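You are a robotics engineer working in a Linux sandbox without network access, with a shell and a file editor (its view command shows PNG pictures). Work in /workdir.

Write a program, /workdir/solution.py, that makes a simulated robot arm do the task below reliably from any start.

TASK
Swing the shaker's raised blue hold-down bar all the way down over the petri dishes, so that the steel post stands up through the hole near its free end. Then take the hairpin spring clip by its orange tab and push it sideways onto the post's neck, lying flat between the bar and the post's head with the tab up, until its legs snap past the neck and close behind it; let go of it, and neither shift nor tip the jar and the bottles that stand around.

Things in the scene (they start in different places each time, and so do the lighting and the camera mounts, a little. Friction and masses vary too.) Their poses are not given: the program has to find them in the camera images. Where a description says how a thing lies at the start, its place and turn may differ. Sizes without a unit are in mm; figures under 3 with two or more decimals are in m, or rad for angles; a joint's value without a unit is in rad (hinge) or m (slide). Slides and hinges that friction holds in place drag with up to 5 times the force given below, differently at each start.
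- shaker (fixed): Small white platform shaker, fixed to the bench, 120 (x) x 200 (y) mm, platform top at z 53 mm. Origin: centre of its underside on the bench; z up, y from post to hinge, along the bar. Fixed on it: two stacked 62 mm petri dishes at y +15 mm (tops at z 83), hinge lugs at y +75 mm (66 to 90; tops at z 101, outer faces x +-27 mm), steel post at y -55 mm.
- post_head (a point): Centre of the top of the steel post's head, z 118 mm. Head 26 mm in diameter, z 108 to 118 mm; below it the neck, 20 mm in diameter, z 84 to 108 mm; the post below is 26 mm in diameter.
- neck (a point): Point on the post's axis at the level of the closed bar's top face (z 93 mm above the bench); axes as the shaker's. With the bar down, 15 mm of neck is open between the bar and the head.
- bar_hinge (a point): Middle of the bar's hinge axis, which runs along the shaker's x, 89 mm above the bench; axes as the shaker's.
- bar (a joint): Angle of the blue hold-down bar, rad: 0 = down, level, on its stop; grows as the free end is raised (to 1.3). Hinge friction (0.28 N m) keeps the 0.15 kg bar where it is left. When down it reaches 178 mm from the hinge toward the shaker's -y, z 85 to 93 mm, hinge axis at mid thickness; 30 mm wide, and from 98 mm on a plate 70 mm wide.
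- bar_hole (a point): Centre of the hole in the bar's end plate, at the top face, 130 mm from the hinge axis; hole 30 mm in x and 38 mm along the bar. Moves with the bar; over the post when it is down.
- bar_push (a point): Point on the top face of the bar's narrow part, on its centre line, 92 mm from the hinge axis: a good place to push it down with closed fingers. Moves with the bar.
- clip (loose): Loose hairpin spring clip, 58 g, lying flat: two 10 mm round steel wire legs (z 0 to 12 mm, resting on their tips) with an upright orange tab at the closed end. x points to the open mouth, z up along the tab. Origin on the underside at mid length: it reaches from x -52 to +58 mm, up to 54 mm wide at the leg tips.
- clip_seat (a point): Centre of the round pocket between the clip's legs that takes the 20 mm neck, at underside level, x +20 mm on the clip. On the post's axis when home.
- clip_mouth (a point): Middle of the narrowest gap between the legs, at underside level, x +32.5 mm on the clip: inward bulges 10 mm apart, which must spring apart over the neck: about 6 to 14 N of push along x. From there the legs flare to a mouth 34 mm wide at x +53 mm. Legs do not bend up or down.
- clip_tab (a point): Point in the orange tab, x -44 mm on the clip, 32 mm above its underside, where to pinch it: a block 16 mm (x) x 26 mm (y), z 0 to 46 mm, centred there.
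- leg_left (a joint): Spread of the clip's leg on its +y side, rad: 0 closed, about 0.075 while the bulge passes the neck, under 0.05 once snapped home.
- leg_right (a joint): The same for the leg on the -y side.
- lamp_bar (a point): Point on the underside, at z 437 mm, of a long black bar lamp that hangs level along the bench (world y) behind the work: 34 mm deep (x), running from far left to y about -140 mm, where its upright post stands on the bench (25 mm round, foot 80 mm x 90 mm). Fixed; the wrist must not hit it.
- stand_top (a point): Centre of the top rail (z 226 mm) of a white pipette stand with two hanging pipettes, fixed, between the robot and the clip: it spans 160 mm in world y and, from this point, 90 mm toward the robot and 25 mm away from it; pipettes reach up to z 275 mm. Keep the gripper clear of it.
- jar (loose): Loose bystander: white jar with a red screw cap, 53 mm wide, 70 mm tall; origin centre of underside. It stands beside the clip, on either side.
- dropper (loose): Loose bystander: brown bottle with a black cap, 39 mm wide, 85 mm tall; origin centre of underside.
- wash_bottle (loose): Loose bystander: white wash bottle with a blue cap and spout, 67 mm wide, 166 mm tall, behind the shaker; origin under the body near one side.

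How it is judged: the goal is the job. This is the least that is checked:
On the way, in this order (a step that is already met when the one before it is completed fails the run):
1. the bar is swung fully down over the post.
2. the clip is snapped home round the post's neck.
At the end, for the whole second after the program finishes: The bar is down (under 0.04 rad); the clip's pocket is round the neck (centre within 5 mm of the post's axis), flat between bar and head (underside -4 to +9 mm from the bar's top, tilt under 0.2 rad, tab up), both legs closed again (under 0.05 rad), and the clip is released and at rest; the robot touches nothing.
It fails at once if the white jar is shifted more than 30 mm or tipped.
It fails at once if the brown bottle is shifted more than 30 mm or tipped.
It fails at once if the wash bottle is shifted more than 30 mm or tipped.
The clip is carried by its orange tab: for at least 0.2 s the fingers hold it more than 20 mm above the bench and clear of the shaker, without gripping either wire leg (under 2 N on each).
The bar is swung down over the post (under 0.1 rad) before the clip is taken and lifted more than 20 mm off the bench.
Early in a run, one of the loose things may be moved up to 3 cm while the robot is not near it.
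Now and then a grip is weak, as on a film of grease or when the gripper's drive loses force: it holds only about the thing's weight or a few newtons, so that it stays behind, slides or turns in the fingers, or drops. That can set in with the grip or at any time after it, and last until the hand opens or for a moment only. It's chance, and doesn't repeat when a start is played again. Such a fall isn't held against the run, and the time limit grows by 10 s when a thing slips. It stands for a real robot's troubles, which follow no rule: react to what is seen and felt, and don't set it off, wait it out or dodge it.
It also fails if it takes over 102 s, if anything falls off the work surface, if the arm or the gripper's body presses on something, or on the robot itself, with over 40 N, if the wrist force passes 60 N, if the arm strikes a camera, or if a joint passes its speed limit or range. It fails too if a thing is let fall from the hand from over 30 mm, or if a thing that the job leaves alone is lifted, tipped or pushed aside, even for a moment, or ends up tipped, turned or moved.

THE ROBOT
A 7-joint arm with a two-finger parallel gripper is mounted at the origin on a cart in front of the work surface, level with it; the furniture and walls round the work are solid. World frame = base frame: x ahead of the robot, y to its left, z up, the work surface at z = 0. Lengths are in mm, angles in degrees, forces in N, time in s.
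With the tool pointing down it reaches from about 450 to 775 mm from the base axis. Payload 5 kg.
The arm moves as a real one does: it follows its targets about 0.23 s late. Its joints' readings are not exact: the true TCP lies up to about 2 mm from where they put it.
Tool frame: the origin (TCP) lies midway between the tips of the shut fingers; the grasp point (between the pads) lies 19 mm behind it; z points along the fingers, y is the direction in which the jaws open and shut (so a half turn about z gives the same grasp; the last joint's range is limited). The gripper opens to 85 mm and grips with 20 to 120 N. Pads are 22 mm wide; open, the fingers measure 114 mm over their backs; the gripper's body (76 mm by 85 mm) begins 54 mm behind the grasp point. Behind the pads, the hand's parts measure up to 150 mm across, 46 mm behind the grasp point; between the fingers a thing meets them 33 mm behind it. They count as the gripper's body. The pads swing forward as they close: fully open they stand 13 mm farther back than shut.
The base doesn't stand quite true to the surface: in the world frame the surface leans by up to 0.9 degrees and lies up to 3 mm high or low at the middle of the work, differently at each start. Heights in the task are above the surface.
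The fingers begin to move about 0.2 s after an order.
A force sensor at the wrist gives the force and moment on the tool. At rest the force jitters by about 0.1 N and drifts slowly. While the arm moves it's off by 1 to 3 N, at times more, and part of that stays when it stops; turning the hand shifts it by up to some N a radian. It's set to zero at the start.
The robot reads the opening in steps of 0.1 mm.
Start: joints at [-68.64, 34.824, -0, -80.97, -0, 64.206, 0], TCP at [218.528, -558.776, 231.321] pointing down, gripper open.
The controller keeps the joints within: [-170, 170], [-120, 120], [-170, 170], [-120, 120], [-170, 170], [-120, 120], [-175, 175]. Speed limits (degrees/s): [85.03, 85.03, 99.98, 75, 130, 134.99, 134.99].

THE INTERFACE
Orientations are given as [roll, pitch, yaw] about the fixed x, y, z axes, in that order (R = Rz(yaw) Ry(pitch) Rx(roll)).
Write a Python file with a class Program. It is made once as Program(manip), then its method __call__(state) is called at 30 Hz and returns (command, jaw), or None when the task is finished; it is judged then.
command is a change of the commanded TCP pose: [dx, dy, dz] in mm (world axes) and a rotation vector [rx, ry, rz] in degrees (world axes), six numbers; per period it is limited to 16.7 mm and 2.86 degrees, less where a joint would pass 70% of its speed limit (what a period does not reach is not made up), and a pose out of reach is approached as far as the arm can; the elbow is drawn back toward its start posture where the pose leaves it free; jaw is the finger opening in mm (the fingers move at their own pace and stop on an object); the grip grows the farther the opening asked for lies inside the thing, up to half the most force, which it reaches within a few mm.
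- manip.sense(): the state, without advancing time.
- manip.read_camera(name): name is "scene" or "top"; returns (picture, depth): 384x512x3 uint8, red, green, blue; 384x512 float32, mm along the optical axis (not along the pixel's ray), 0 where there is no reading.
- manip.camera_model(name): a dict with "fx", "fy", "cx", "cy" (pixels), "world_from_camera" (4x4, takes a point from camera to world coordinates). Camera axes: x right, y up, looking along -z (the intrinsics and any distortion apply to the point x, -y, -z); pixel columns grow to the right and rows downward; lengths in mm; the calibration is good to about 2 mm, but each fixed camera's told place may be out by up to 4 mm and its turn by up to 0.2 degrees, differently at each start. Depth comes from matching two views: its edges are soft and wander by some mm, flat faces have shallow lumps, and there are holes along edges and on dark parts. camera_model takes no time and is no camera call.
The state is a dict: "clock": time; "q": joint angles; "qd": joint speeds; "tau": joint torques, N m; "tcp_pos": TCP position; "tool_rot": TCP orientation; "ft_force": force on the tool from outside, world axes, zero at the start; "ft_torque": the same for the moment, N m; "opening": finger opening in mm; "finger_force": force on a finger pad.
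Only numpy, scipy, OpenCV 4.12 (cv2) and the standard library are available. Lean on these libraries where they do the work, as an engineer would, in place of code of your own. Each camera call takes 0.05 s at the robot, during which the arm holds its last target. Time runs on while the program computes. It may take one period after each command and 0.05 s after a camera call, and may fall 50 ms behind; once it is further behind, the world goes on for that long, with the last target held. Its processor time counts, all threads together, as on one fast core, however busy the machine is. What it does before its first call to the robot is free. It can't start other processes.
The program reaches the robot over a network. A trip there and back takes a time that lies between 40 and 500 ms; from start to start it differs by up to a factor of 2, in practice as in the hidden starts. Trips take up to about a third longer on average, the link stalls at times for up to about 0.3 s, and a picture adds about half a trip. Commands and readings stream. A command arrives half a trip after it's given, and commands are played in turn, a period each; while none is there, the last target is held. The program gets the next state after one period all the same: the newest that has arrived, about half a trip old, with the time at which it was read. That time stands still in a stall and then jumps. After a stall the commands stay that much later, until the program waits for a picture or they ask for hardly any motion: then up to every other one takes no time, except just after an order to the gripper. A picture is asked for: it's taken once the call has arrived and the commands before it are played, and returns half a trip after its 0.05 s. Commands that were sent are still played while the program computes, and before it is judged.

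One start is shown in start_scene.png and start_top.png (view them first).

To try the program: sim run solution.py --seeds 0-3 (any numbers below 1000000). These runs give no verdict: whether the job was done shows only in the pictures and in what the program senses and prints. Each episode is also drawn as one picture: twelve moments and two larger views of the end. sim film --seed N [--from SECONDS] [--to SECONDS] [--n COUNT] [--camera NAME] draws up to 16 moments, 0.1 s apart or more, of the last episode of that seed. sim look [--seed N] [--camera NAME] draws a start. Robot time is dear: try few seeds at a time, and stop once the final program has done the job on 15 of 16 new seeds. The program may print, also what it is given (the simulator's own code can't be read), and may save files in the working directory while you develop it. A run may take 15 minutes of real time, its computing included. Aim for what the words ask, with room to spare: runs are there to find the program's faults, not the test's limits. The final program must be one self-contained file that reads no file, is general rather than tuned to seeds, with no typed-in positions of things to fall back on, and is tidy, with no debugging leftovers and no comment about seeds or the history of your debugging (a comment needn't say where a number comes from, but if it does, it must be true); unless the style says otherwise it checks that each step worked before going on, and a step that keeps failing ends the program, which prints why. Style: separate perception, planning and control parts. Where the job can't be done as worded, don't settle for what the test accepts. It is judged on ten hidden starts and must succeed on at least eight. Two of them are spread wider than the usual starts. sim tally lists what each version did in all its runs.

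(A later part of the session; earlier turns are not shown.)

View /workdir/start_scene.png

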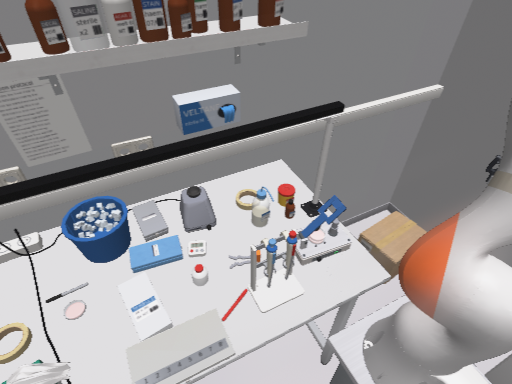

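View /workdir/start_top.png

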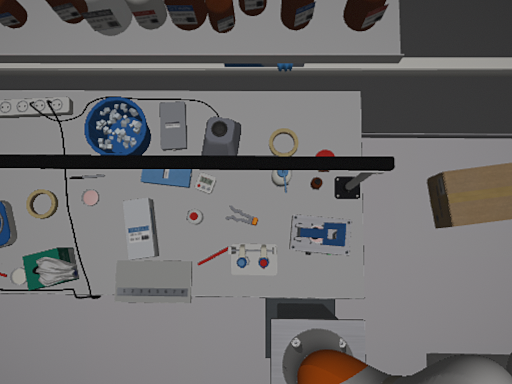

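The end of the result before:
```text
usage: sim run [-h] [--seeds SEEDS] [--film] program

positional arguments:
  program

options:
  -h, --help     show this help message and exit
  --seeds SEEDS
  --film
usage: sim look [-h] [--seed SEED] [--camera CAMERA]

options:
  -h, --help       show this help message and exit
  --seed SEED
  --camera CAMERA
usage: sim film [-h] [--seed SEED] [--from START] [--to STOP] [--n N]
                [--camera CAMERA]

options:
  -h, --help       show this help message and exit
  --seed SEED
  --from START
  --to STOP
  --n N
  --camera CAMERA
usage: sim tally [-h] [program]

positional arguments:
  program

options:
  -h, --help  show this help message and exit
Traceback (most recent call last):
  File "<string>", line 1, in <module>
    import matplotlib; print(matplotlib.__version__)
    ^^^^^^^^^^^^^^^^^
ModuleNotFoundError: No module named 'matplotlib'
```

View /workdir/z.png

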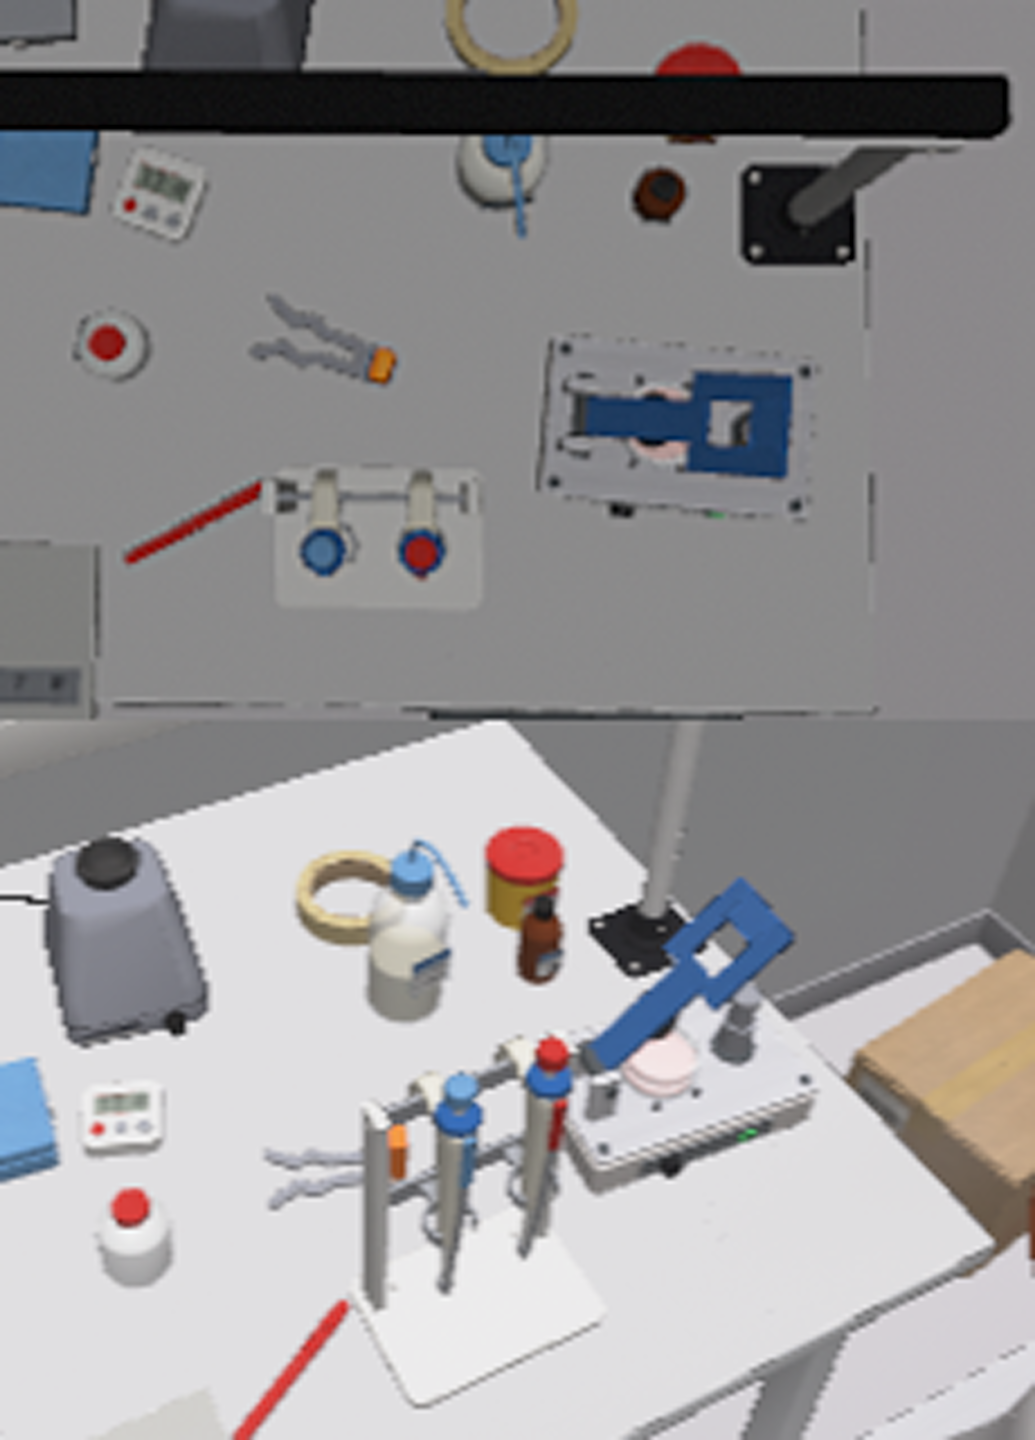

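```bash
cd /workdir; mkdir -p data; cat > grab.py <<'E'
import numpy as np, pickle, time, os
class Program:
    def __init__(s,m):
        s.m=m
    def __call__(s,st):
        d={'st':st}
        for c in ('top','scene'):
            d[c]=[s.m.read_camera(c) for _ in range(2)]
            d[c+'_m']=s.m.camera_model(c)
            print(s.m.sense()['clock'])
        print(st, d['top_m'], d['scene_m'])
        pickle.dump(d,open('/workdir/data/g%d.pkl'%time.time_ns(),'wb'))
        return None
E
time sim run grab.py --seeds 0-7; ls data pics; sim tally
```

```text
seed 0: ran (3.24 s)
  peaks (forces smoothed over 0.04 s; joint_speed as a share of its limit): {'wrist_N': 0.03, 'joint_speed': 0.0}
  printed:
    0.85
    1.7667
    {'clock': 0.0, 'q': array([-6.86404183e+01,  3.48243486e+01,  1.29158542e-04, -8.09703483e+01,
           -2.05610879e-06,  6.42054982e+01,  1.24556271e-04]), 'qd': array([-0.06469388, -0.04130207, -0.05849462, -0.00580461,  0.03415127,
            0.11951562,  0.01274009]), 'tau': array([-1.87921382e-01, -5.78936060e+01, -4.45581067e-01,  2.39956810e+01,
           -6.55936920e-01, -1.20838232e-02,  4.19186767e-02]), 'tcp_pos': array([ 218.52905297, -558.77693303,  231.3216662 ]), 'tool_rot': array([-1.79999928e+02,  1.95130025e-04, -6.86404359e+01]), 'ft_force': array([0., 0., 0.]), 'ft_torque': array([-0.00156828, -0.00101442, -0.00235895]), 'finger_force': 0.0, 'opening': 85.38600000000001} {'fx': 446.38500013292924, 'fy': 446.38500013292924, 'cx': 253.84102806662503, 'cy': 189.80493152535576, 'world_from_camera': array([[ 4.06395839e-03,  9.91525553e-01, -1.29848224e-01,
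             4.12328231e+02],
           [-9.99972724e-01,  3.22865310e-03, -6.64279779e-03,
             2.03265729e+02],
           [-6.16726888e-03,  1.29871678e-01,  9.91511630e-01,
             1.56064655e+03],
           [ 0.00000000e+00,  0.00000000e+00,  0.00000000e+00,
             1.00000000e+00]])} {'fx': 319.0595173851954, 'fy': 319.0595173851954, 'cx': 254.02856023933836, 'cy': 186.47600419267448, 'world_from_camera': array([[-5.08717377e-01,  5.69238562e-01, -6.45890153e-01,
            -8.80734570e+01],
           [-8.60469910e-01, -3.60795157e-01,  3.59747672e-01,
             5.37780620e+02],
           [-2.82517919e-02,  7.38778935e-01,  6.73355420e-01,
             9.22037819e+02],
           [ 0.00000000e+00,  0.00000000e+00,  0.00000000e+00,
             1.00000000e+00]])}
seed 1: ran (3.44 s)
  peaks (forces smoothed over 0.04 s; joint_speed as a share of its limit): {'wrist_N': 0.03, 'joint_speed': 0.0}
  printed:
    0.9333
    1.9833
    {'clock': 0.0, 'q': array([-6.86403315e+01,  3.48244194e+01,  6.69720792e-06, -8.09704333e+01,
            2.94618924e-05,  6.42056985e+01, -2.68936553e-05]), 'qd': array([-5.00921834e-02,  3.40750408e-05,  6.95169399e-02,  5.66378850e-02,
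            4.54446897e-02,  6.35591838e-02,  2.69746155e-02]), 'tau': array([ 6.71188983e-01, -5.79919318e+01, -1.79464341e-02,  2.39875506e+01,
           -5.77637681e-01,  1.69811704e-02,  4.11638797e-02]), 'tcp_pos': array([ 218.52821534, -558.77521236,  231.32039054]), 'tool_rot': array([-1.79999970e+02,  5.51172892e-04, -6.86403120e+01]), 'ft_force': array([0., 0., 0.]), 'ft_torque': array([ 0.00232783, -0.00532597,  0.00157574]), 'finger_force': 0.0, 'opening': 85.38600000000001} {'fx': 446.38500013292924, 'fy': 446.38500013292924, 'cx': 253.84102806662503, 'cy': 189.80493152535576, 'world_from_camera': array([[-1.92068166e-02,  9.95469285e-01, -9.31235775e-02,
             4.33496872e+02],
           [-9.99790990e-01, -1.84702525e-02,  8.76505337e-03,
             2.06127537e+02],
           [ 7.00532542e-03,  9.32724625e-02,  9.95615977e-01,
             1.55665658e+03],
           [ 0.00000000e+00,  0.00000000e+00,  0.00000000e+00,
             1.00000000e+00]])} {'fx': 319.0595173851954, 'fy': 319.0595173851954, 'cx': 254.02856023933836, 'cy': 186.47600419267448, 'world_from_camera': array([[-4.68372326e-01,  5.96717545e-01, -6.51579262e-01,
            -6.15207361e+01],
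           [-8.83527701e-01, -3.14254545e-01,  3.47308052e-01,
             5.64025855e+02],
           [ 2.48306369e-03,  7.38357808e-01,  6.74404613e-01,
             9.28428558e+02],
           [ 0.00000000e+00,  0.00000000e+00,  0.00000000e+00,
             1.00000000e+00]])}
seed 2: ran (4.03 s)
  peaks (forces smoothed over 0.04 s; joint_speed as a share of its limit): {'wrist_N': 0.04, 'joint_speed': 0.0}
  printed:
    1.125
    2.5
    {'clock': 0.0, 'q': array([-6.86402214e+01,  3.48244237e+01,  6.75915686e-05, -8.09703590e+01,
           -6.06804936e-05,  6.42057673e+01,  1.73159292e-05]), 'qd': array([ 0.03874437,  0.0184423 ,  0.03963157, -0.08164214,  0.0278374 ,
           -0.00242587,  0.01856711]), 'tau': array([-3.90123585e-01, -5.78592860e+01, -5.86951012e-01,  2.40067236e+01,
           -6.52347974e-01, -1.10704175e-02, -7.30142726e-03]), 'tcp_pos': array([ 218.52954344, -558.77495514,  231.32081195]), 'tool_rot': array([ 1.79999984e+02,  5.50105869e-04, -6.86401568e+01]), 'ft_force': array([0., 0., 0.]), 'ft_torque': array([ 0.00058626,  0.00305854, -0.0016658 ]), 'finger_force': 0.0, 'opening': 85.38600000000001} {'fx': 446.38500013292924, 'fy': 446.38500013292924, 'cx': 253.84102806662503, 'cy': 189.80493152535576, 'world_from_camera': array([[-2.89037484e-02,  9.91345376e-01, -1.28058260e-01,
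             3.94517500e+02],
           [-9.99446990e-01, -3.07687888e-02, -1.26093558e-02,
             1.81826688e+02],
           [-1.64404241e-02,  1.27622985e-01,  9.91686486e-01,
             1.58042641e+03],
           [ 0.00000000e+00,  0.00000000e+00,  0.00000000e+00,
             1.00000000e+00]])} {'fx': 319.0595173851954, 'fy': 319.0595173851954, 'cx': 254.02856023933836, 'cy': 186.47600419267448, 'world_from_camera': array([[-4.79079572e-01,  5.87824088e-01, -6.51878521e-01,
            -9.47862002e+01],
           [-8.77724481e-01, -3.28496506e-01,  3.48840624e-01,
             5.33902728e+02],
           [-9.08289465e-03,  7.39292153e-01,  6.73323558e-01,
             9.28083541e+02],
           [ 0.00000000e+00,  0.00000000e+00,  0.00000000e+00,
             1.00000000e+00]])}
seed 3: ran (3.98 s)
  peaks (forces smoothed over 0.04 s; joint_speed as a share of its limit): {'wrist_N': 0.05, 'joint_speed': 0.0}
  printed:
    1.125
    2.4583
    {'clock': 0.0, 'q': array([-6.86402919e+01,  3.48244063e+01, -9.39813761e-06, -8.09703717e+01,
            1.31289321e-04,  6.42056613e+01,  4.58782219e-05]), 'qd': array([-0.01020295,  0.05527163,  0.00402677, -0.00765385, -0.01607084,
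           -0.0276176 ,  0.0043029 ]), 'tau': array([-8.79449804e-01, -5.81883238e+01, -8.25753618e-01,  2.38200003e+01,
           -6.73375905e-01,  4.32180605e-02,  5.07481145e-02]), 'tcp_pos': array([ 218.52916722, -558.77562696,  231.3209152 ]), 'tool_rot': array([-1.79999887e+02,  4.39302673e-04, -6.86404026e+01]), 'ft_force': array([0., 0., 0.]), 'ft_torque': array([-0.00154927, -0.00215377, -0.00329349]), 'finger_force': 0.0, 'opening': 85.38600000000001} {'fx': 446.38500013292924, 'fy': 446.38500013292924, 'cx': 253.84102806662503, 'cy': 189.80493152535576, 'world_from_camera': array([[-1.24115577e-02,  9.91726312e-01, -1.27768839e-01,
             3.90726618e+02],
           [-9.99876482e-01, -1.35414195e-02, -7.97813795e-03,
             1.90930503e+02],
           [-9.64230077e-03,  1.27654036e-01,  9.91771886e-01,
             1.57198506e+03],
           [ 0.00000000e+00,  0.00000000e+00,  0.00000000e+00,
             1.00000000e+00]])} {'fx': 319.0595173851954, 'fy': 319.0595173851954, 'cx': 254.02856023933836, 'cy': 186.47600419267448, 'world_from_camera': array([[-4.52554791e-01,  5.93443428e-01, -6.65596769e-01,
            -9.72125092e+01],
           [-8.91700984e-01, -2.94488658e-01,  3.43723414e-01,
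             5.50782655e+02],
           [ 7.96970174e-03,  7.49066972e-01,  6.62446342e-01,
             9.20294367e+02],
           [ 0.00000000e+00,  0.00000000e+00,  0.00000000e+00,
             1.00000000e+00]])}
seed 4: ran (3.08 s)
  peaks (forces smoothed over 0.04 s; joint_speed as a share of its limit): {'wrist_N': 0.02, 'joint_speed': 0.0}
  printed:
    0.7167
    1.6583
    {'clock': 0.0, 'q': array([-6.86403015e+01,  3.48244222e+01,  3.57779047e-05, -8.09703040e+01,
            3.80773181e-05,  6.42056664e+01, -1.30875323e-04]), 'qd': array([-0.02065948, -0.01546665, -0.02262942,  0.03603541,  0.01068616,
           -0.02095188,  0.01111469]), 'tau': array([ 5.21380790e-01, -5.81792388e+01, -1.57418916e-01,  2.38995797e+01,
           -6.33259275e-01,  7.09560809e-02, -1.82977647e-02]), 'tcp_pos': array([ 218.52926192, -558.77612412,  231.32117436]), 'tool_rot': array([-1.79999945e+02,  3.92517461e-04, -6.86401578e+01]), 'ft_force': array([0., 0., 0.]), 'ft_torque': array([ 0.00611738, -0.00439376,  0.00656937]), 'finger_force': 0.0, 'opening': 85.38600000000001} {'fx': 446.38500013292924, 'fy': 446.38500013292924, 'cx': 253.84102806662503, 'cy': 189.80493152535576, 'world_from_camera': array([[-3.08654740e-02,  9.91746748e-01, -1.24441596e-01,
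             4.29339646e+02],
           [-9.99500772e-01, -2.97841431e-02,  1.05409936e-02,
             2.08449954e+02],
           [ 6.74760984e-03,  1.24704824e-01,  9.92170941e-01,
             1.55662807e+03],
           [ 0.00000000e+00,  0.00000000e+00,  0.00000000e+00,
             1.00000000e+00]])} {'fx': 319.0595173851954, 'fy': 319.0595173851954, 'cx': 254.02856023933836, 'cy': 186.47600419267448, 'world_from_camera': array([[-4.87566195e-01,  6.00133216e-01, -6.34128795e-01,
            -6.89251777e+01],
           [-8.72988915e-01, -3.24268754e-01,  3.64335187e-01,
             5.69347756e+02],
           [ 1.30214936e-02,  7.31224930e-01,  6.82012128e-01,
             9.48213396e+02],
           [ 0.00000000e+00,  0.00000000e+00,  0.00000000e+00,
             1.00000000e+00]])}
seed 5: ran (3.4 s)
  peaks (forces smoothed over 0.04 s; joint_speed as a share of its limit): {'wrist_N': 0.02, 'joint_speed': 0.0}
  printed:
    0.9583
    1.9167
    {'clock': 0.0, 'q': array([-6.86402921e+01,  3.48243388e+01,  1.69386574e-05, -8.09704884e+01,
            5.46363817e-05,  6.42055645e+01, -1.47418753e-04]), 'qd': array([-0.03165365, -0.05886787,  0.01295521, -0.02284148,  0.01843377,
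           -0.13179878, -0.03304333]), 'tau': array([-2.48792767e-01, -5.77871454e+01, -4.85318387e-01,  2.39925130e+01,
           -6.79061497e-01, -3.19943548e-02,  6.05095176e-02]), 'tcp_pos': array([ 218.52895932, -558.77537866,  231.32088788]), 'tool_rot': array([-1.79999941e+02,  3.91706456e-04, -6.86401546e+01]), 'ft_force': array([0., 0., 0.]), 'ft_torque': array([-0.00051699,  0.00138382,  0.00221827]), 'finger_force': 0.0, 'opening': 85.38600000000001} {'fx': 446.38500013292924, 'fy': 446.38500013292924, 'cx': 253.84102806662503, 'cy': 189.80493152535576, 'world_from_camera': array([[-1.88391115e-02,  9.90177807e-01, -1.38538796e-01,
             3.88850119e+02],
           [-9.99756554e-01, -2.02479317e-02, -8.76669569e-03,
             1.83864819e+02],
           [-1.14857116e-02,  1.38339913e-01,  9.90318205e-01,
             1.58228486e+03],
           [ 0.00000000e+00,  0.00000000e+00,  0.00000000e+00,
             1.00000000e+00]])} {'fx': 319.0595173851954, 'fy': 319.0595173851954, 'cx': 254.02856023933836, 'cy': 186.47600419267448, 'world_from_camera': array([[-4.77000926e-01,  5.62705405e-01, -6.75153867e-01,
            -8.40015746e+01],
           [-8.78674635e-01, -3.22816267e-01,  3.51739311e-01,
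             5.60355810e+02],
           [-2.00250399e-02,  7.61020555e-01,  6.48418625e-01,
             9.23697517e+02],
           [ 0.00000000e+00,  0.00000000e+00,  0.00000000e+00,
             1.00000000e+00]])}
seed 6: ran (3.42 s)
  peaks (forces smoothed over 0.04 s; joint_speed as a share of its limit): {'wrist_N': 0.03, 'joint_speed': 0.0}
  printed:
    0.85
    1.9417
    {'clock': 0.0, 'q': array([-6.86404130e+01,  3.48243254e+01,  1.71672756e-05, -8.09704018e+01,
           -8.78292343e-05,  6.42057697e+01, -1.66901521e-05]), 'qd': array([-0.00392932, -0.02937299, -0.01328094,  0.01206922,  0.0003918 ,
           -0.07777863,  0.01116468]), 'tau': array([ 5.52216783e-01, -5.79059409e+01, -1.16617852e-01,  2.39776352e+01,
           -6.63602871e-01,  1.89767878e-02,  9.38669450e-03]), 'tcp_pos': array([ 218.52703923, -558.77577915,  231.32157308]), 'tool_rot': array([ 1.79999931e+02,  4.96862744e-04, -6.86403440e+01]), 'ft_force': array([0., 0., 0.]), 'ft_torque': array([0.00269131, 0.0009794 , 0.00124825]), 'finger_force': 0.0, 'opening': 85.38600000000001} {'fx': 446.38500013292924, 'fy': 446.38500013292924, 'cx': 253.84102806662503, 'cy': 189.80493152535576, 'world_from_camera': array([[ 2.38697718e-02,  9.93441428e-01, -1.11822911e-01,
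             4.14083083e+02],
           [-9.99699420e-01,  2.30935983e-02, -8.23140507e-03,
             1.81713644e+02],
           [-5.59502542e-03,  1.11985781e-01,  9.93694058e-01,
             1.58310106e+03],
           [ 0.00000000e+00,  0.00000000e+00,  0.00000000e+00,
             1.00000000e+00]])} {'fx': 319.0595173851954, 'fy': 319.0595173851954, 'cx': 254.02856023933836, 'cy': 186.47600419267448, 'world_from_camera': array([[-4.99853497e-01,  5.79537282e-01, -6.43648211e-01,
            -6.10494334e+01],
           [-8.65983529e-01, -3.47114401e-01,  3.59977943e-01,
             5.69828627e+02],
           [-1.47989240e-02,  7.37324983e-01,  6.75376088e-01,
             9.52855393e+02],
           [ 0.00000000e+00,  0.00000000e+00,  0.00000000e+00,
             1.00000000e+00]])}
seed 7: ran (3.23 s)
  peaks (forces smoothed over 0.04 s; joint_speed as a share of its limit): {'wrist_N': 0.03, 'joint_speed': 0.0}
  printed:
    0.8583
    1.775
    {'clock': 0.0, 'q': array([-6.86403874e+01,  3.48244305e+01,  5.88888357e-06, -8.09705151e+01,
            3.24290708e-05,  6.42055969e+01, -2.54724964e-05]), 'qd': array([-0.00653879, -0.00315734,  0.06173051, -0.06312599,  0.01652438,
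            0.00072817, -0.02394994]), 'tau': array([-5.69749464e-01, -5.78838368e+01, -7.45118937e-01,  2.40577101e+01,
           -6.89169702e-01, -6.35783708e-02,  4.53492829e-02]), 'tcp_pos': array([ 218.52761403, -558.7752648 ,  231.31975985]), 'tool_rot': array([-1.79999967e+02,  5.42506277e-04, -6.86403712e+01]), 'ft_force': array([0., 0., 0.]), 'ft_torque': array([-0.00328521,  0.00220005,  0.00596008]), 'finger_force': 0.0, 'opening': 85.38600000000001} {'fx': 446.38500013292924, 'fy': 446.38500013292924, 'cx': 253.84102806662503, 'cy': 189.80493152535576, 'world_from_camera': array([[-1.55293701e-02,  9.93111472e-01, -1.16139760e-01,
             4.04502350e+02],
           [-9.99762168e-01, -1.36437300e-02,  1.70133979e-02,
             1.97252381e+02],
           [ 1.53116211e-02,  1.16376345e-01,  9.93087157e-01,
             1.55037470e+03],
           [ 0.00000000e+00,  0.00000000e+00,  0.00000000e+00,
             1.00000000e+00]])} {'fx': 319.0595173851954, 'fy': 319.0595173851954, 'cx': 254.02856023933836, 'cy': 186.47600419267448, 'world_from_camera': array([[-4.81388740e-01,  5.49662012e-01, -6.82741938e-01,
            -1.07415137e+02],
           [-8.76170401e-01, -3.23356907e-01,  3.57443338e-01,
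             5.39266857e+02],
           [-2.42962969e-02,  7.70267475e-01,  6.37257959e-01,
             9.16750246e+02],
           [ 0.00000000e+00,  0.00000000e+00,  0.00000000e+00,
             1.00000000e+00]])}
8 run
data:
g1799220745670252413.pkl
g1799220745783714987.pkl
g1799220746479568861.pkl
g1799220746797803214.pkl
g1799220762112035688.pkl
g1799220762191525134.pkl
g1799220763652105794.pkl
g1799220764282602469.pkl

pics:
version 1, grab.py: 8 runs, on seeds 0-7; peak wrist force 0 N, highest fall 0 mm, largest shift of a thing to be left alone 0 mm
The program as it stands hasn't run.

real	0m32.700s
user	0m0.035s
sys	0m0.011s
```

```bash
cd /workdir; cat > dev.py <<'E'
import numpy as np, pickle, glob, cv2
def load():
    D=[pickle.load(open(f,'rb')) for f in sorted(glob.glob('data/g*.pkl'))]
    key=[412.3,433.5,394.5,390.7,429.3,388.85,414.08,404.5]
    return [min(D,key=lambda d:abs(d['top_m']['world_from_camera'][0,3]-k)) for k in key]
def cloud(dep,m):
    v,u=np.mgrid[:384,:512]
    p=np.stack([(u-m['cx'])/m['fx']*dep,-(v-m['cy'])/m['fy']*dep,-dep],-1)
    T=m['world_from_camera'];return p@T[:3,:3].T+T[:3,3]
def proj(P,m):
    T=m['world_from_camera'];p=(np.asarray(P,float)-T[:3,3])@T[:3,:3]
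    return np.stack([m['cx']+m['fx']*p[...,0]/-p[...,2],m['cy']-m['fy']*p[...,1]/-p[...,2]],-1)
E
python3 -c "
from dev import *
D=load()
for cam in ('top','scene'):
  rows=[]
  for d in D:
    m=d[cam+'_m'];u,v=proj([560,170,30],m).astype(int)
    im=d[cam][0][0][v-65:v+65,u-115:u+115,::-1]
    rows.append(cv2.resize(im,None,fx=3.5,fy=3.5,interpolation=cv2.INTER_CUBIC))
  cv2.imwrite('z_%s.png'%cam,cv2.vconcat([cv2.hconcat(rows[i:i+2]) for i in range(0,8,2)]))
rows=[]
for cam in ('top','scene'):
  r=[]
  for k in (0,1):
    d=D[0];m=d[cam+'_m'];u,v=proj([560,170,30],m).astype(int)
    z=cloud(d[cam][k][1],m)[...,2]
    im=cv2.applyColorMap(np.clip((z+20)*1.5,0,255).astype('u1'),cv2.COLORMAP_TURBO);im[d[cam][k][1]==0]=0
    r.append(cv2.resize(im[v-65:v+65,u-115:u+115],None,fx=4,fy=4,interpolation=0))
  rows.append(cv2.hconcat(r))
cv2.imwrite('z.png',cv2.vconcat(rows))
"
```

View /workdir/z_top.png

View /workdir/z_scene.png

View /workdir/z.png

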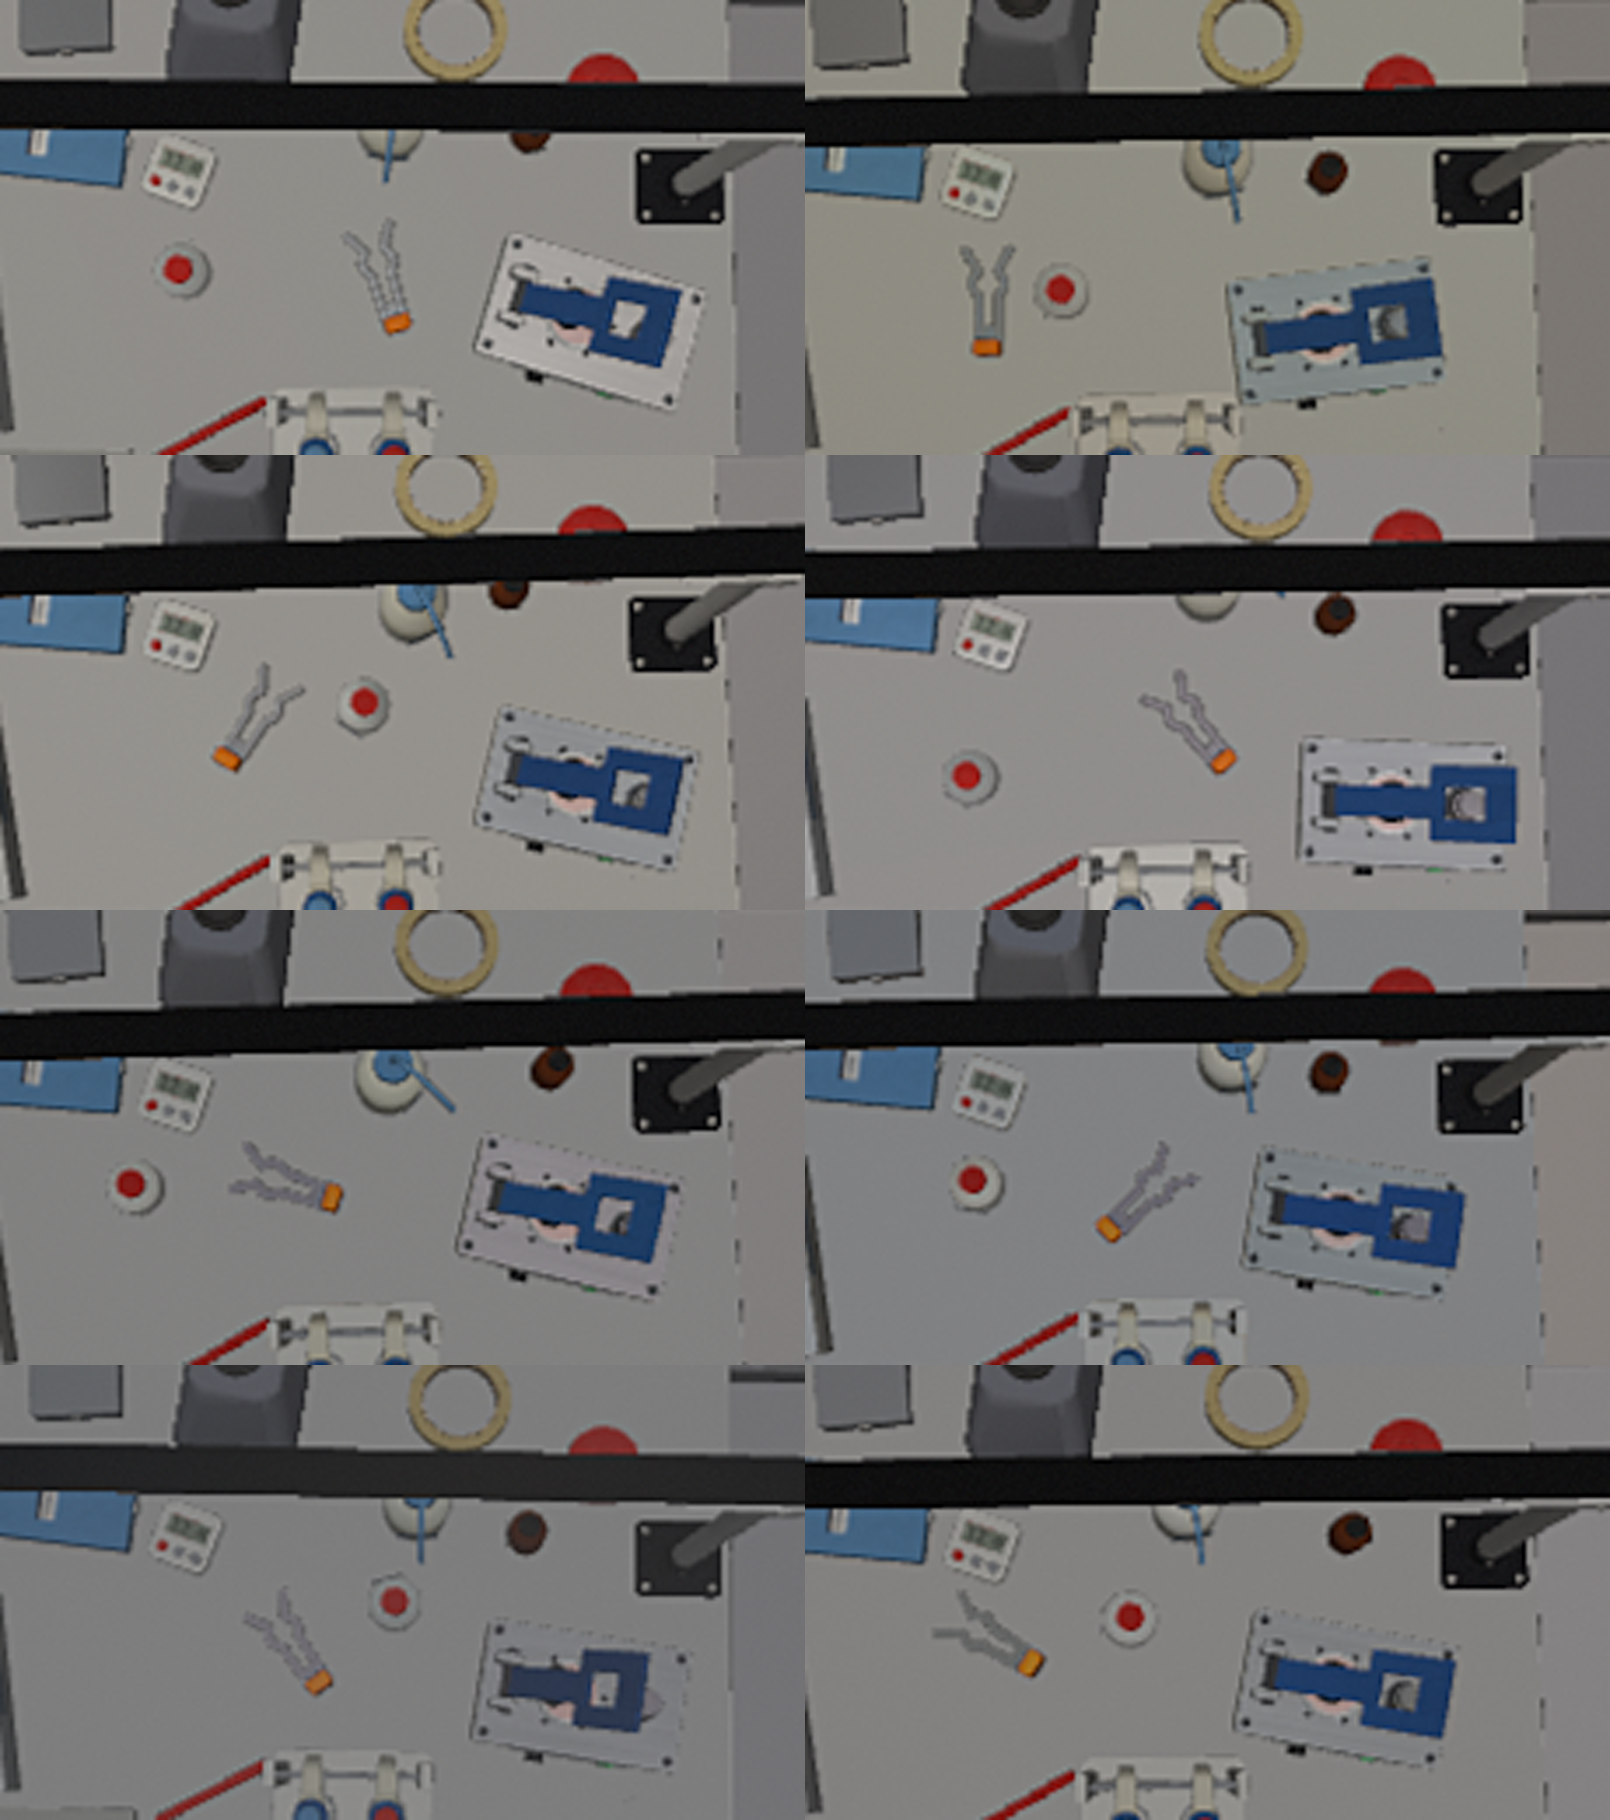

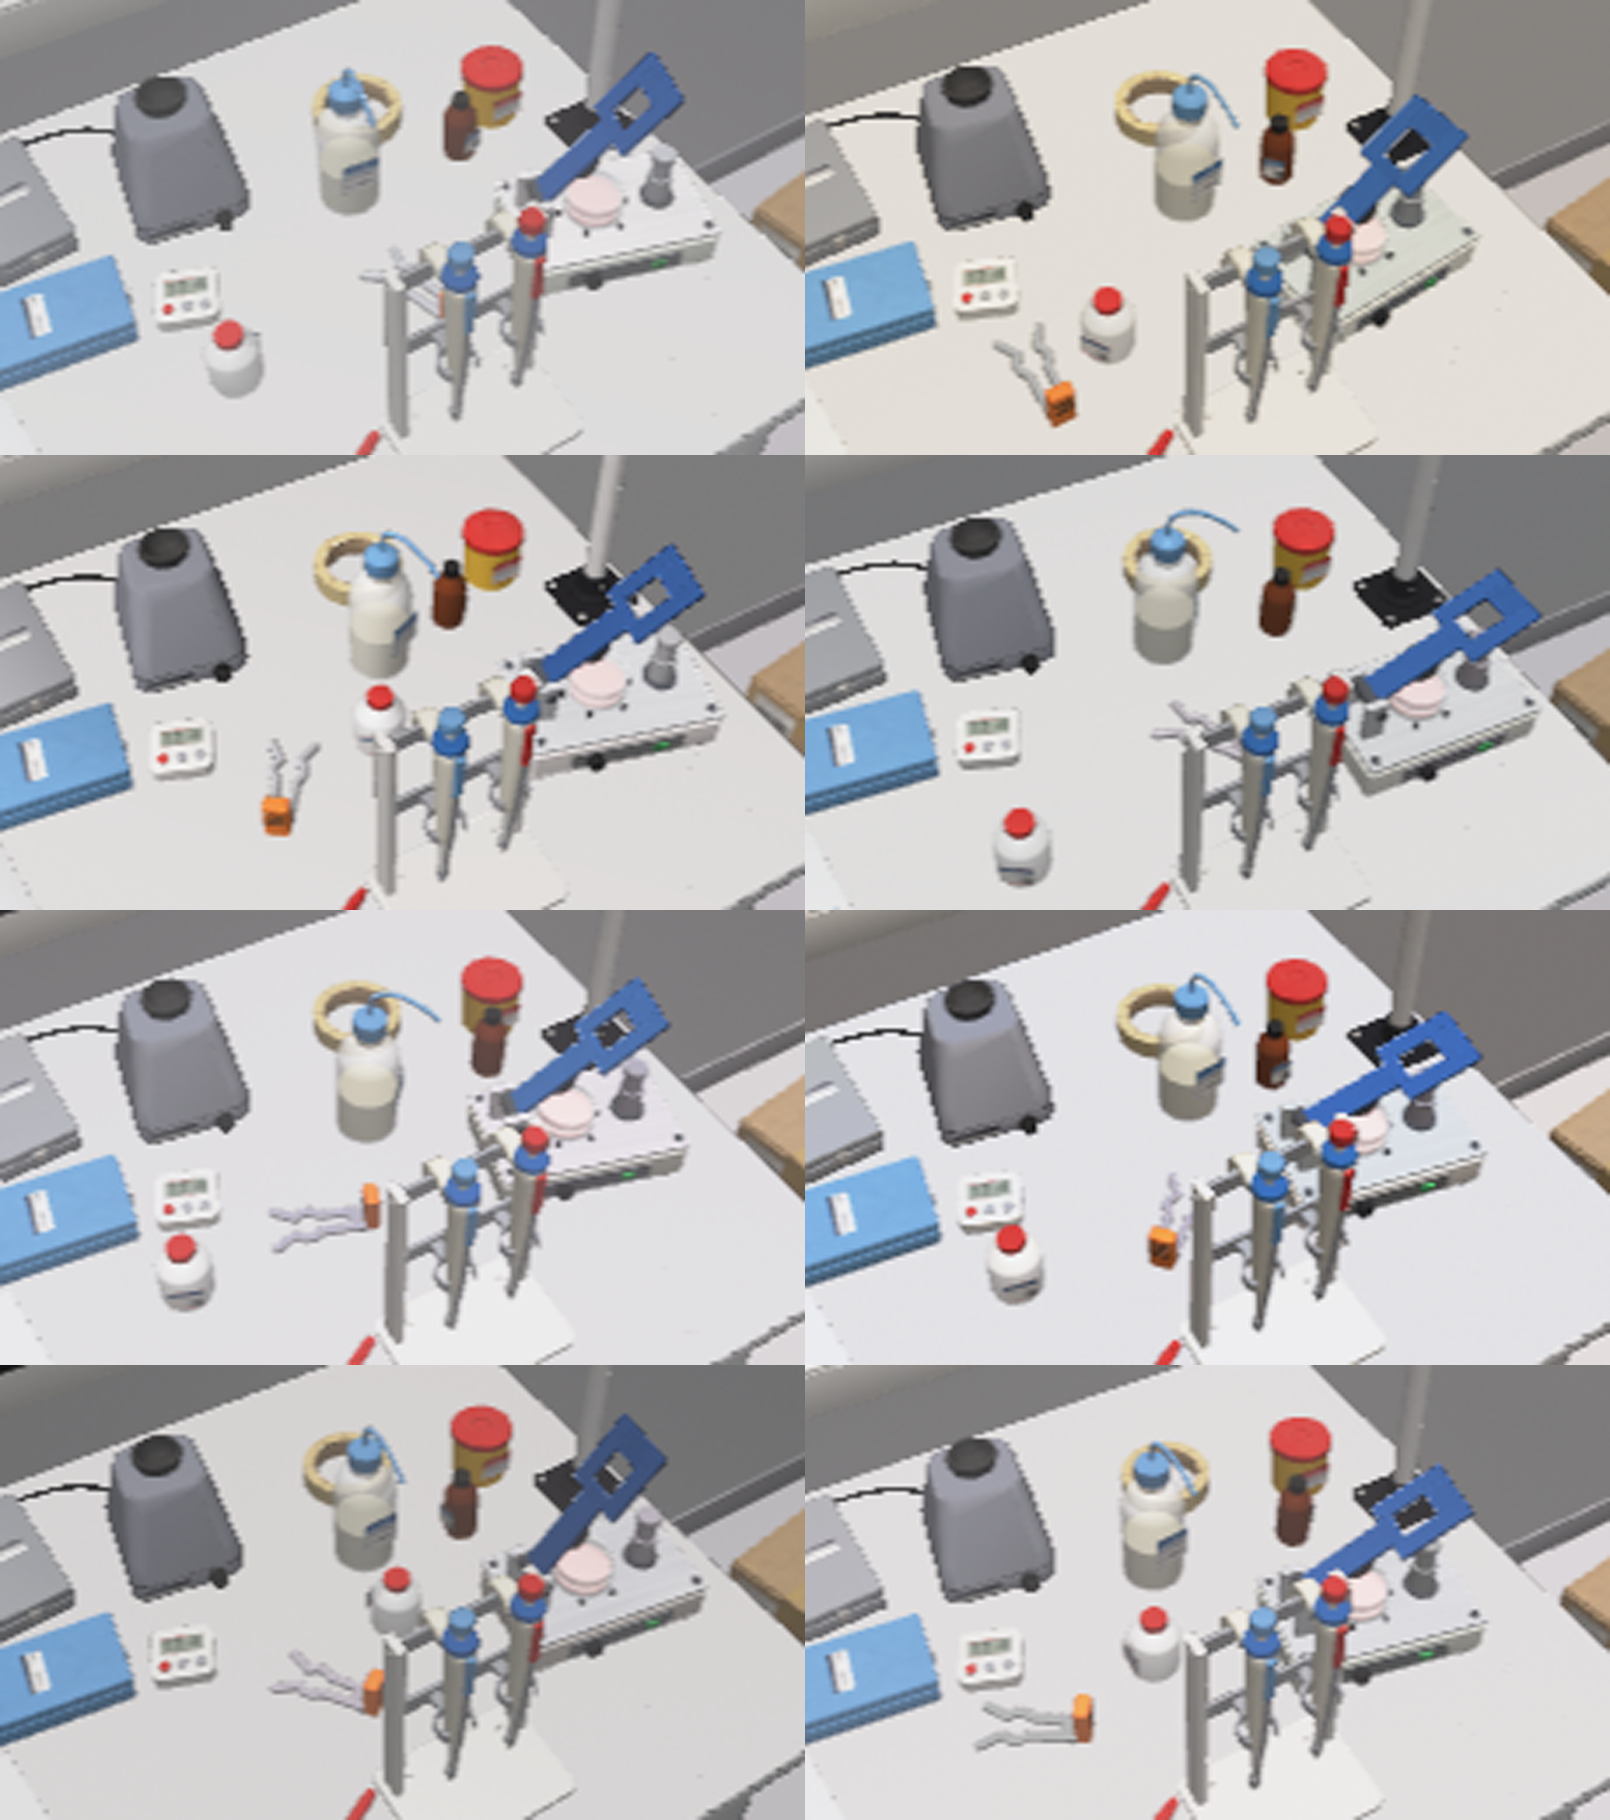

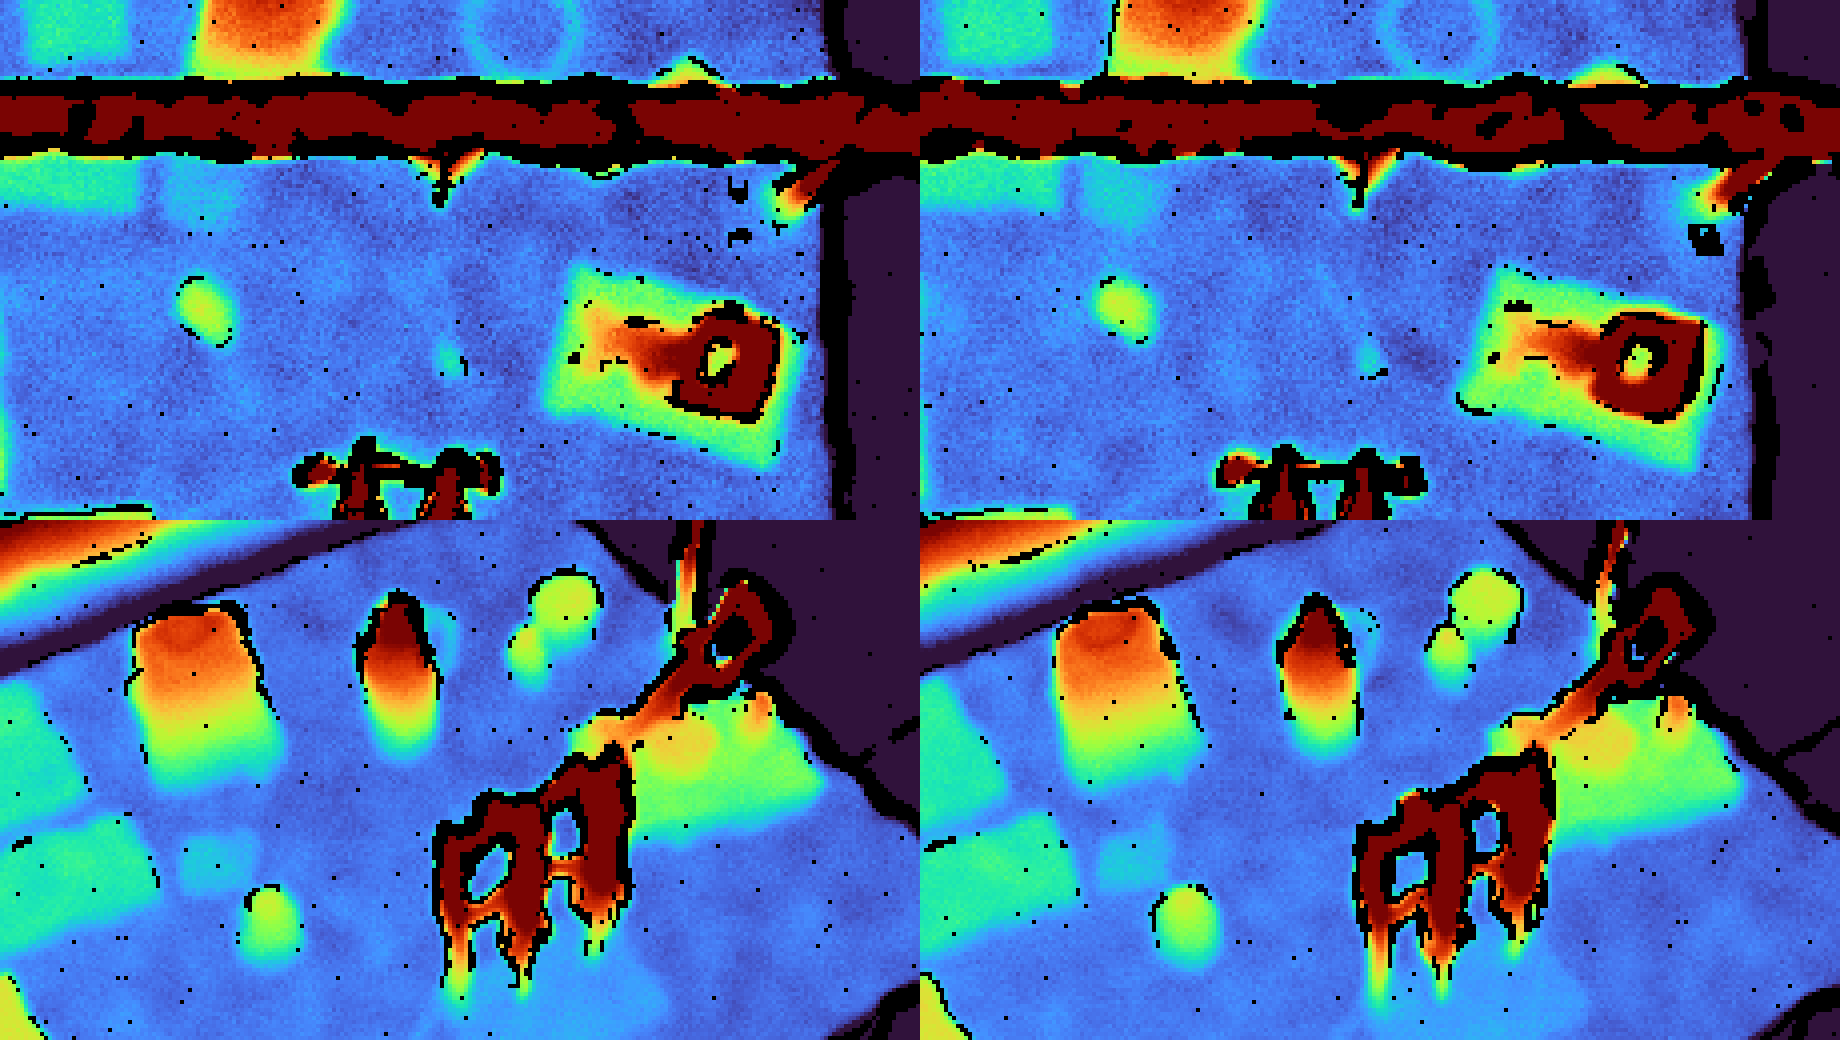

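```bash
cd /workdir; cat >> dev.py <<'E'
def ortho(img,m,z,x0=330,x1=800,y0=-220,y1=450,s=1.0):
    X,Y=np.meshgrid(np.arange(x1,x0,-s),np.arange(y1,y0,-s),indexing='ij')
    uv=proj(np.stack([X,Y,np.full_like(X,z,dtype=float)],-1),m).astype('f4')
    return cv2.remap(img,uv[...,0],uv[...,1],cv2.INTER_CUBIC)
E
python3 -c "
from dev import *
D=load()
np.set_printoptions(precision=1,suppress=True,linewidth=150)
for d in D:
  for cam in ('top','scene'):
    im,dep=d[cam][0];P=cloud(dep,d[cam+'_m']);ok=dep>0
    s=ok&(P[...,0]>380)&(P[...,0]<800)&(P[...,1]>-150)&(P[...,1]<500)&(abs(P[...,2])<15)
    Q=P[s];k=np.ones(len(Q),bool)
    for i in range(5):
      A=np.c_[Q[:,0]-560,Q[:,1]-100,np.ones(len(Q))];c=np.linalg.lstsq(A[k],Q[k,2],rcond=None)[0];r=Q[:,2]-A@c;k=abs(r)<2*r[k].std()+.5
    L=P[ok&(P[...,2]>425)&(P[...,2]<490)&(P[...,0]>560)&(P[...,0]<850)&(P[...,1]>-100)&(P[...,1]<500)]
    S=P[ok&(P[...,2]>200)&(P[...,2]<290)&(P[...,0]>300)&(P[...,0]<520)&(P[...,1]>50)&(P[...,1]<400)]
    hsv=cv2.cvtColor(im,cv2.COLOR_RGB2HSV);o=(hsv[...,0]>7)&(hsv[...,0]<20)&(hsv[...,1]>170)&(hsv[...,2]>110)&ok&(P[...,0]>450)&(P[...,0]<700)&(P[...,2]<70)&(P[...,2]>-10)
    print(cam,c*[1000,1000,1],r[k].std().round(1),'lamp',np.percentile(L[:,[0,2]],[2,50,98],axis=0).T.ravel(),'stand',np.percentile(S[:,:2],[1,99],axis=0).T.ravel(),'tab',o.sum(),np.median(P[o],0))
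a=D[0]['top'][0][0].astype(float)-D[0]['top'][1][0];print(a[200:240,140:300].std())
o=[ortho(D[i]['top'][0][0],D[i]['top_m'],z)[...,::-1].copy() for i,z in ((1,10),(1,226),(3,53),(2,53))]
for im in o:
  for x in range(400,800,100): cv2.line(im,(0,800-x),(670,800-x),(0,255,0),1);cv2.putText(im,str(x),(0,800-x),0,.5,(0,255,255))
  for y in range(-200,450,100): cv2.line(im,(450-y,0),(450-y,470),(0,255,0),1);cv2.putText(im,str(y),(450-y,15),0,.5,(0,255,255))
cv2.imwrite('z.png',cv2.vconcat([cv2.hconcat(o[:2]),cv2.hconcat(o[2:])]))
"
```

View /workdir/z.png

```text
top [ 3.  11.2  2.4] 4.0 lamp [594.1 605.4 626.  431.8 466.2 472.3] stand [334.1 386.7 181.  258.9] tab 21 [467.5 178.3  26. ]
scene [-6.9  8.1  2.9] 2.7 lamp [580.7 588.  635.4 432.3 463.5 470.9] stand [328.4 395.3 165.1 288.6] tab 0 [nan nan nan]
top [-12.2   3.2   3.1] 4.3 lamp [593.2 605.7 623.8 432.8 464.1 471. ] stand [335.3 394.7 180.4 266.3] tab 13 [453.  389.8  38.8]
scene [-10.1   1.7  -2.9] 2.9 lamp [592.  599.7 649.6 431.5 456.9 464.7] stand [339.8 404.9 161.4 289.9] tab 49 [465.5 380.3  39.5]
top [ 5.8 11.1 -5.3] 4.4 lamp [593.  604.2 623.8 432.6 459.6 466.5] stand [346.2 390.7 181.5 262.4] tab 18 [493.7 349.7  25.2]
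scene [ 2.2 13.9 -6.8] 2.8 lamp [583.2 590.7 633.3 430.  455.3 462.9] stand [330.6 393.3 166.1 293.8] tab 89 [494.9 343.8  35.8]
top [7.6 0.9 7.6] 3.8 lamp [581.3 594.5 613.4 431.7 468.1 476.4] stand [332.7 391.8 174.5 255. ] tab 27 [483.4 159.3  29. ]
scene [18.5  0.5  0.1] 2.9 lamp [577.4 584.7 632.8 431.3 459.6 467.1] stand [330.3 396.2 154.5 289.3] tab 14 [658.3 -12.5  59.2]
top [-5.  -3.   2.7] 4.3 lamp [592.3 604.1 622.  430.1 462.8 470.4] stand [332.5 385.3 178.1 259.8] tab 26 [504.8 246.1  30.2]
scene [-11.2  -6.7   4.9] 2.7 lamp [586.8 594.4 639.6 433.2 463.8 471.4] stand [333.7 401.5 153.3 288. ] tab 0 [nan nan nan]
top [ 1.7  6.5 -8.9] 3.8 lamp [590.9 602.6 620.8 429.7 455.2 462.6] stand [336.5 387.6 175.4 252.6] tab 27 [473.6 275.8  29.4]
scene [ 0.4 10.3  4.3] 2.6 lamp [582.4 588.9 641.2 431.5 462.1 470.9] stand [328.7 392.8 148.1 288.2] tab 66 [548.8 164.3  46.8]
top [-7.6 -1.9  8.9] 3.5 lamp [593.  605.6 624.3 432.9 468.8 476.4] stand [341.4 394.1 181.3 280.3] tab 21 [471.3 253.7  30.2]
scene [-1.9  2.  12. ] 1.6 lamp [587.5 594.3 636.5 434.3 469.1 476.7] stand [333.9 406.2 162.9 294.3] tab 0 [nan nan nan]
top [ 4.2 12.3 -2.4] 4.3 lamp [584.5 596.9 616.1 431.8 461.5 468.3] stand [335.  383.8 168.3 259. ] tab 27 [495.3 345.3  29.7]
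scene [ 8.9 12.6  3. ] 2.6 lamp [576.5 584.3 630.1 434.1 462.3 470.7] stand [328.2 393.4 151.2 287.7] tab 0 [nan nan nan]
0.7352012196217668
numpy/_core/fromnumeric.py:3860: RuntimeWarning: Mean of empty slice.
  return _methods._mean(a, axis=axis, dtype=dtype,
numpy/_core/_methods.py:136: RuntimeWarning: invalid value encountered in divide
  ret = um.true_divide(
```

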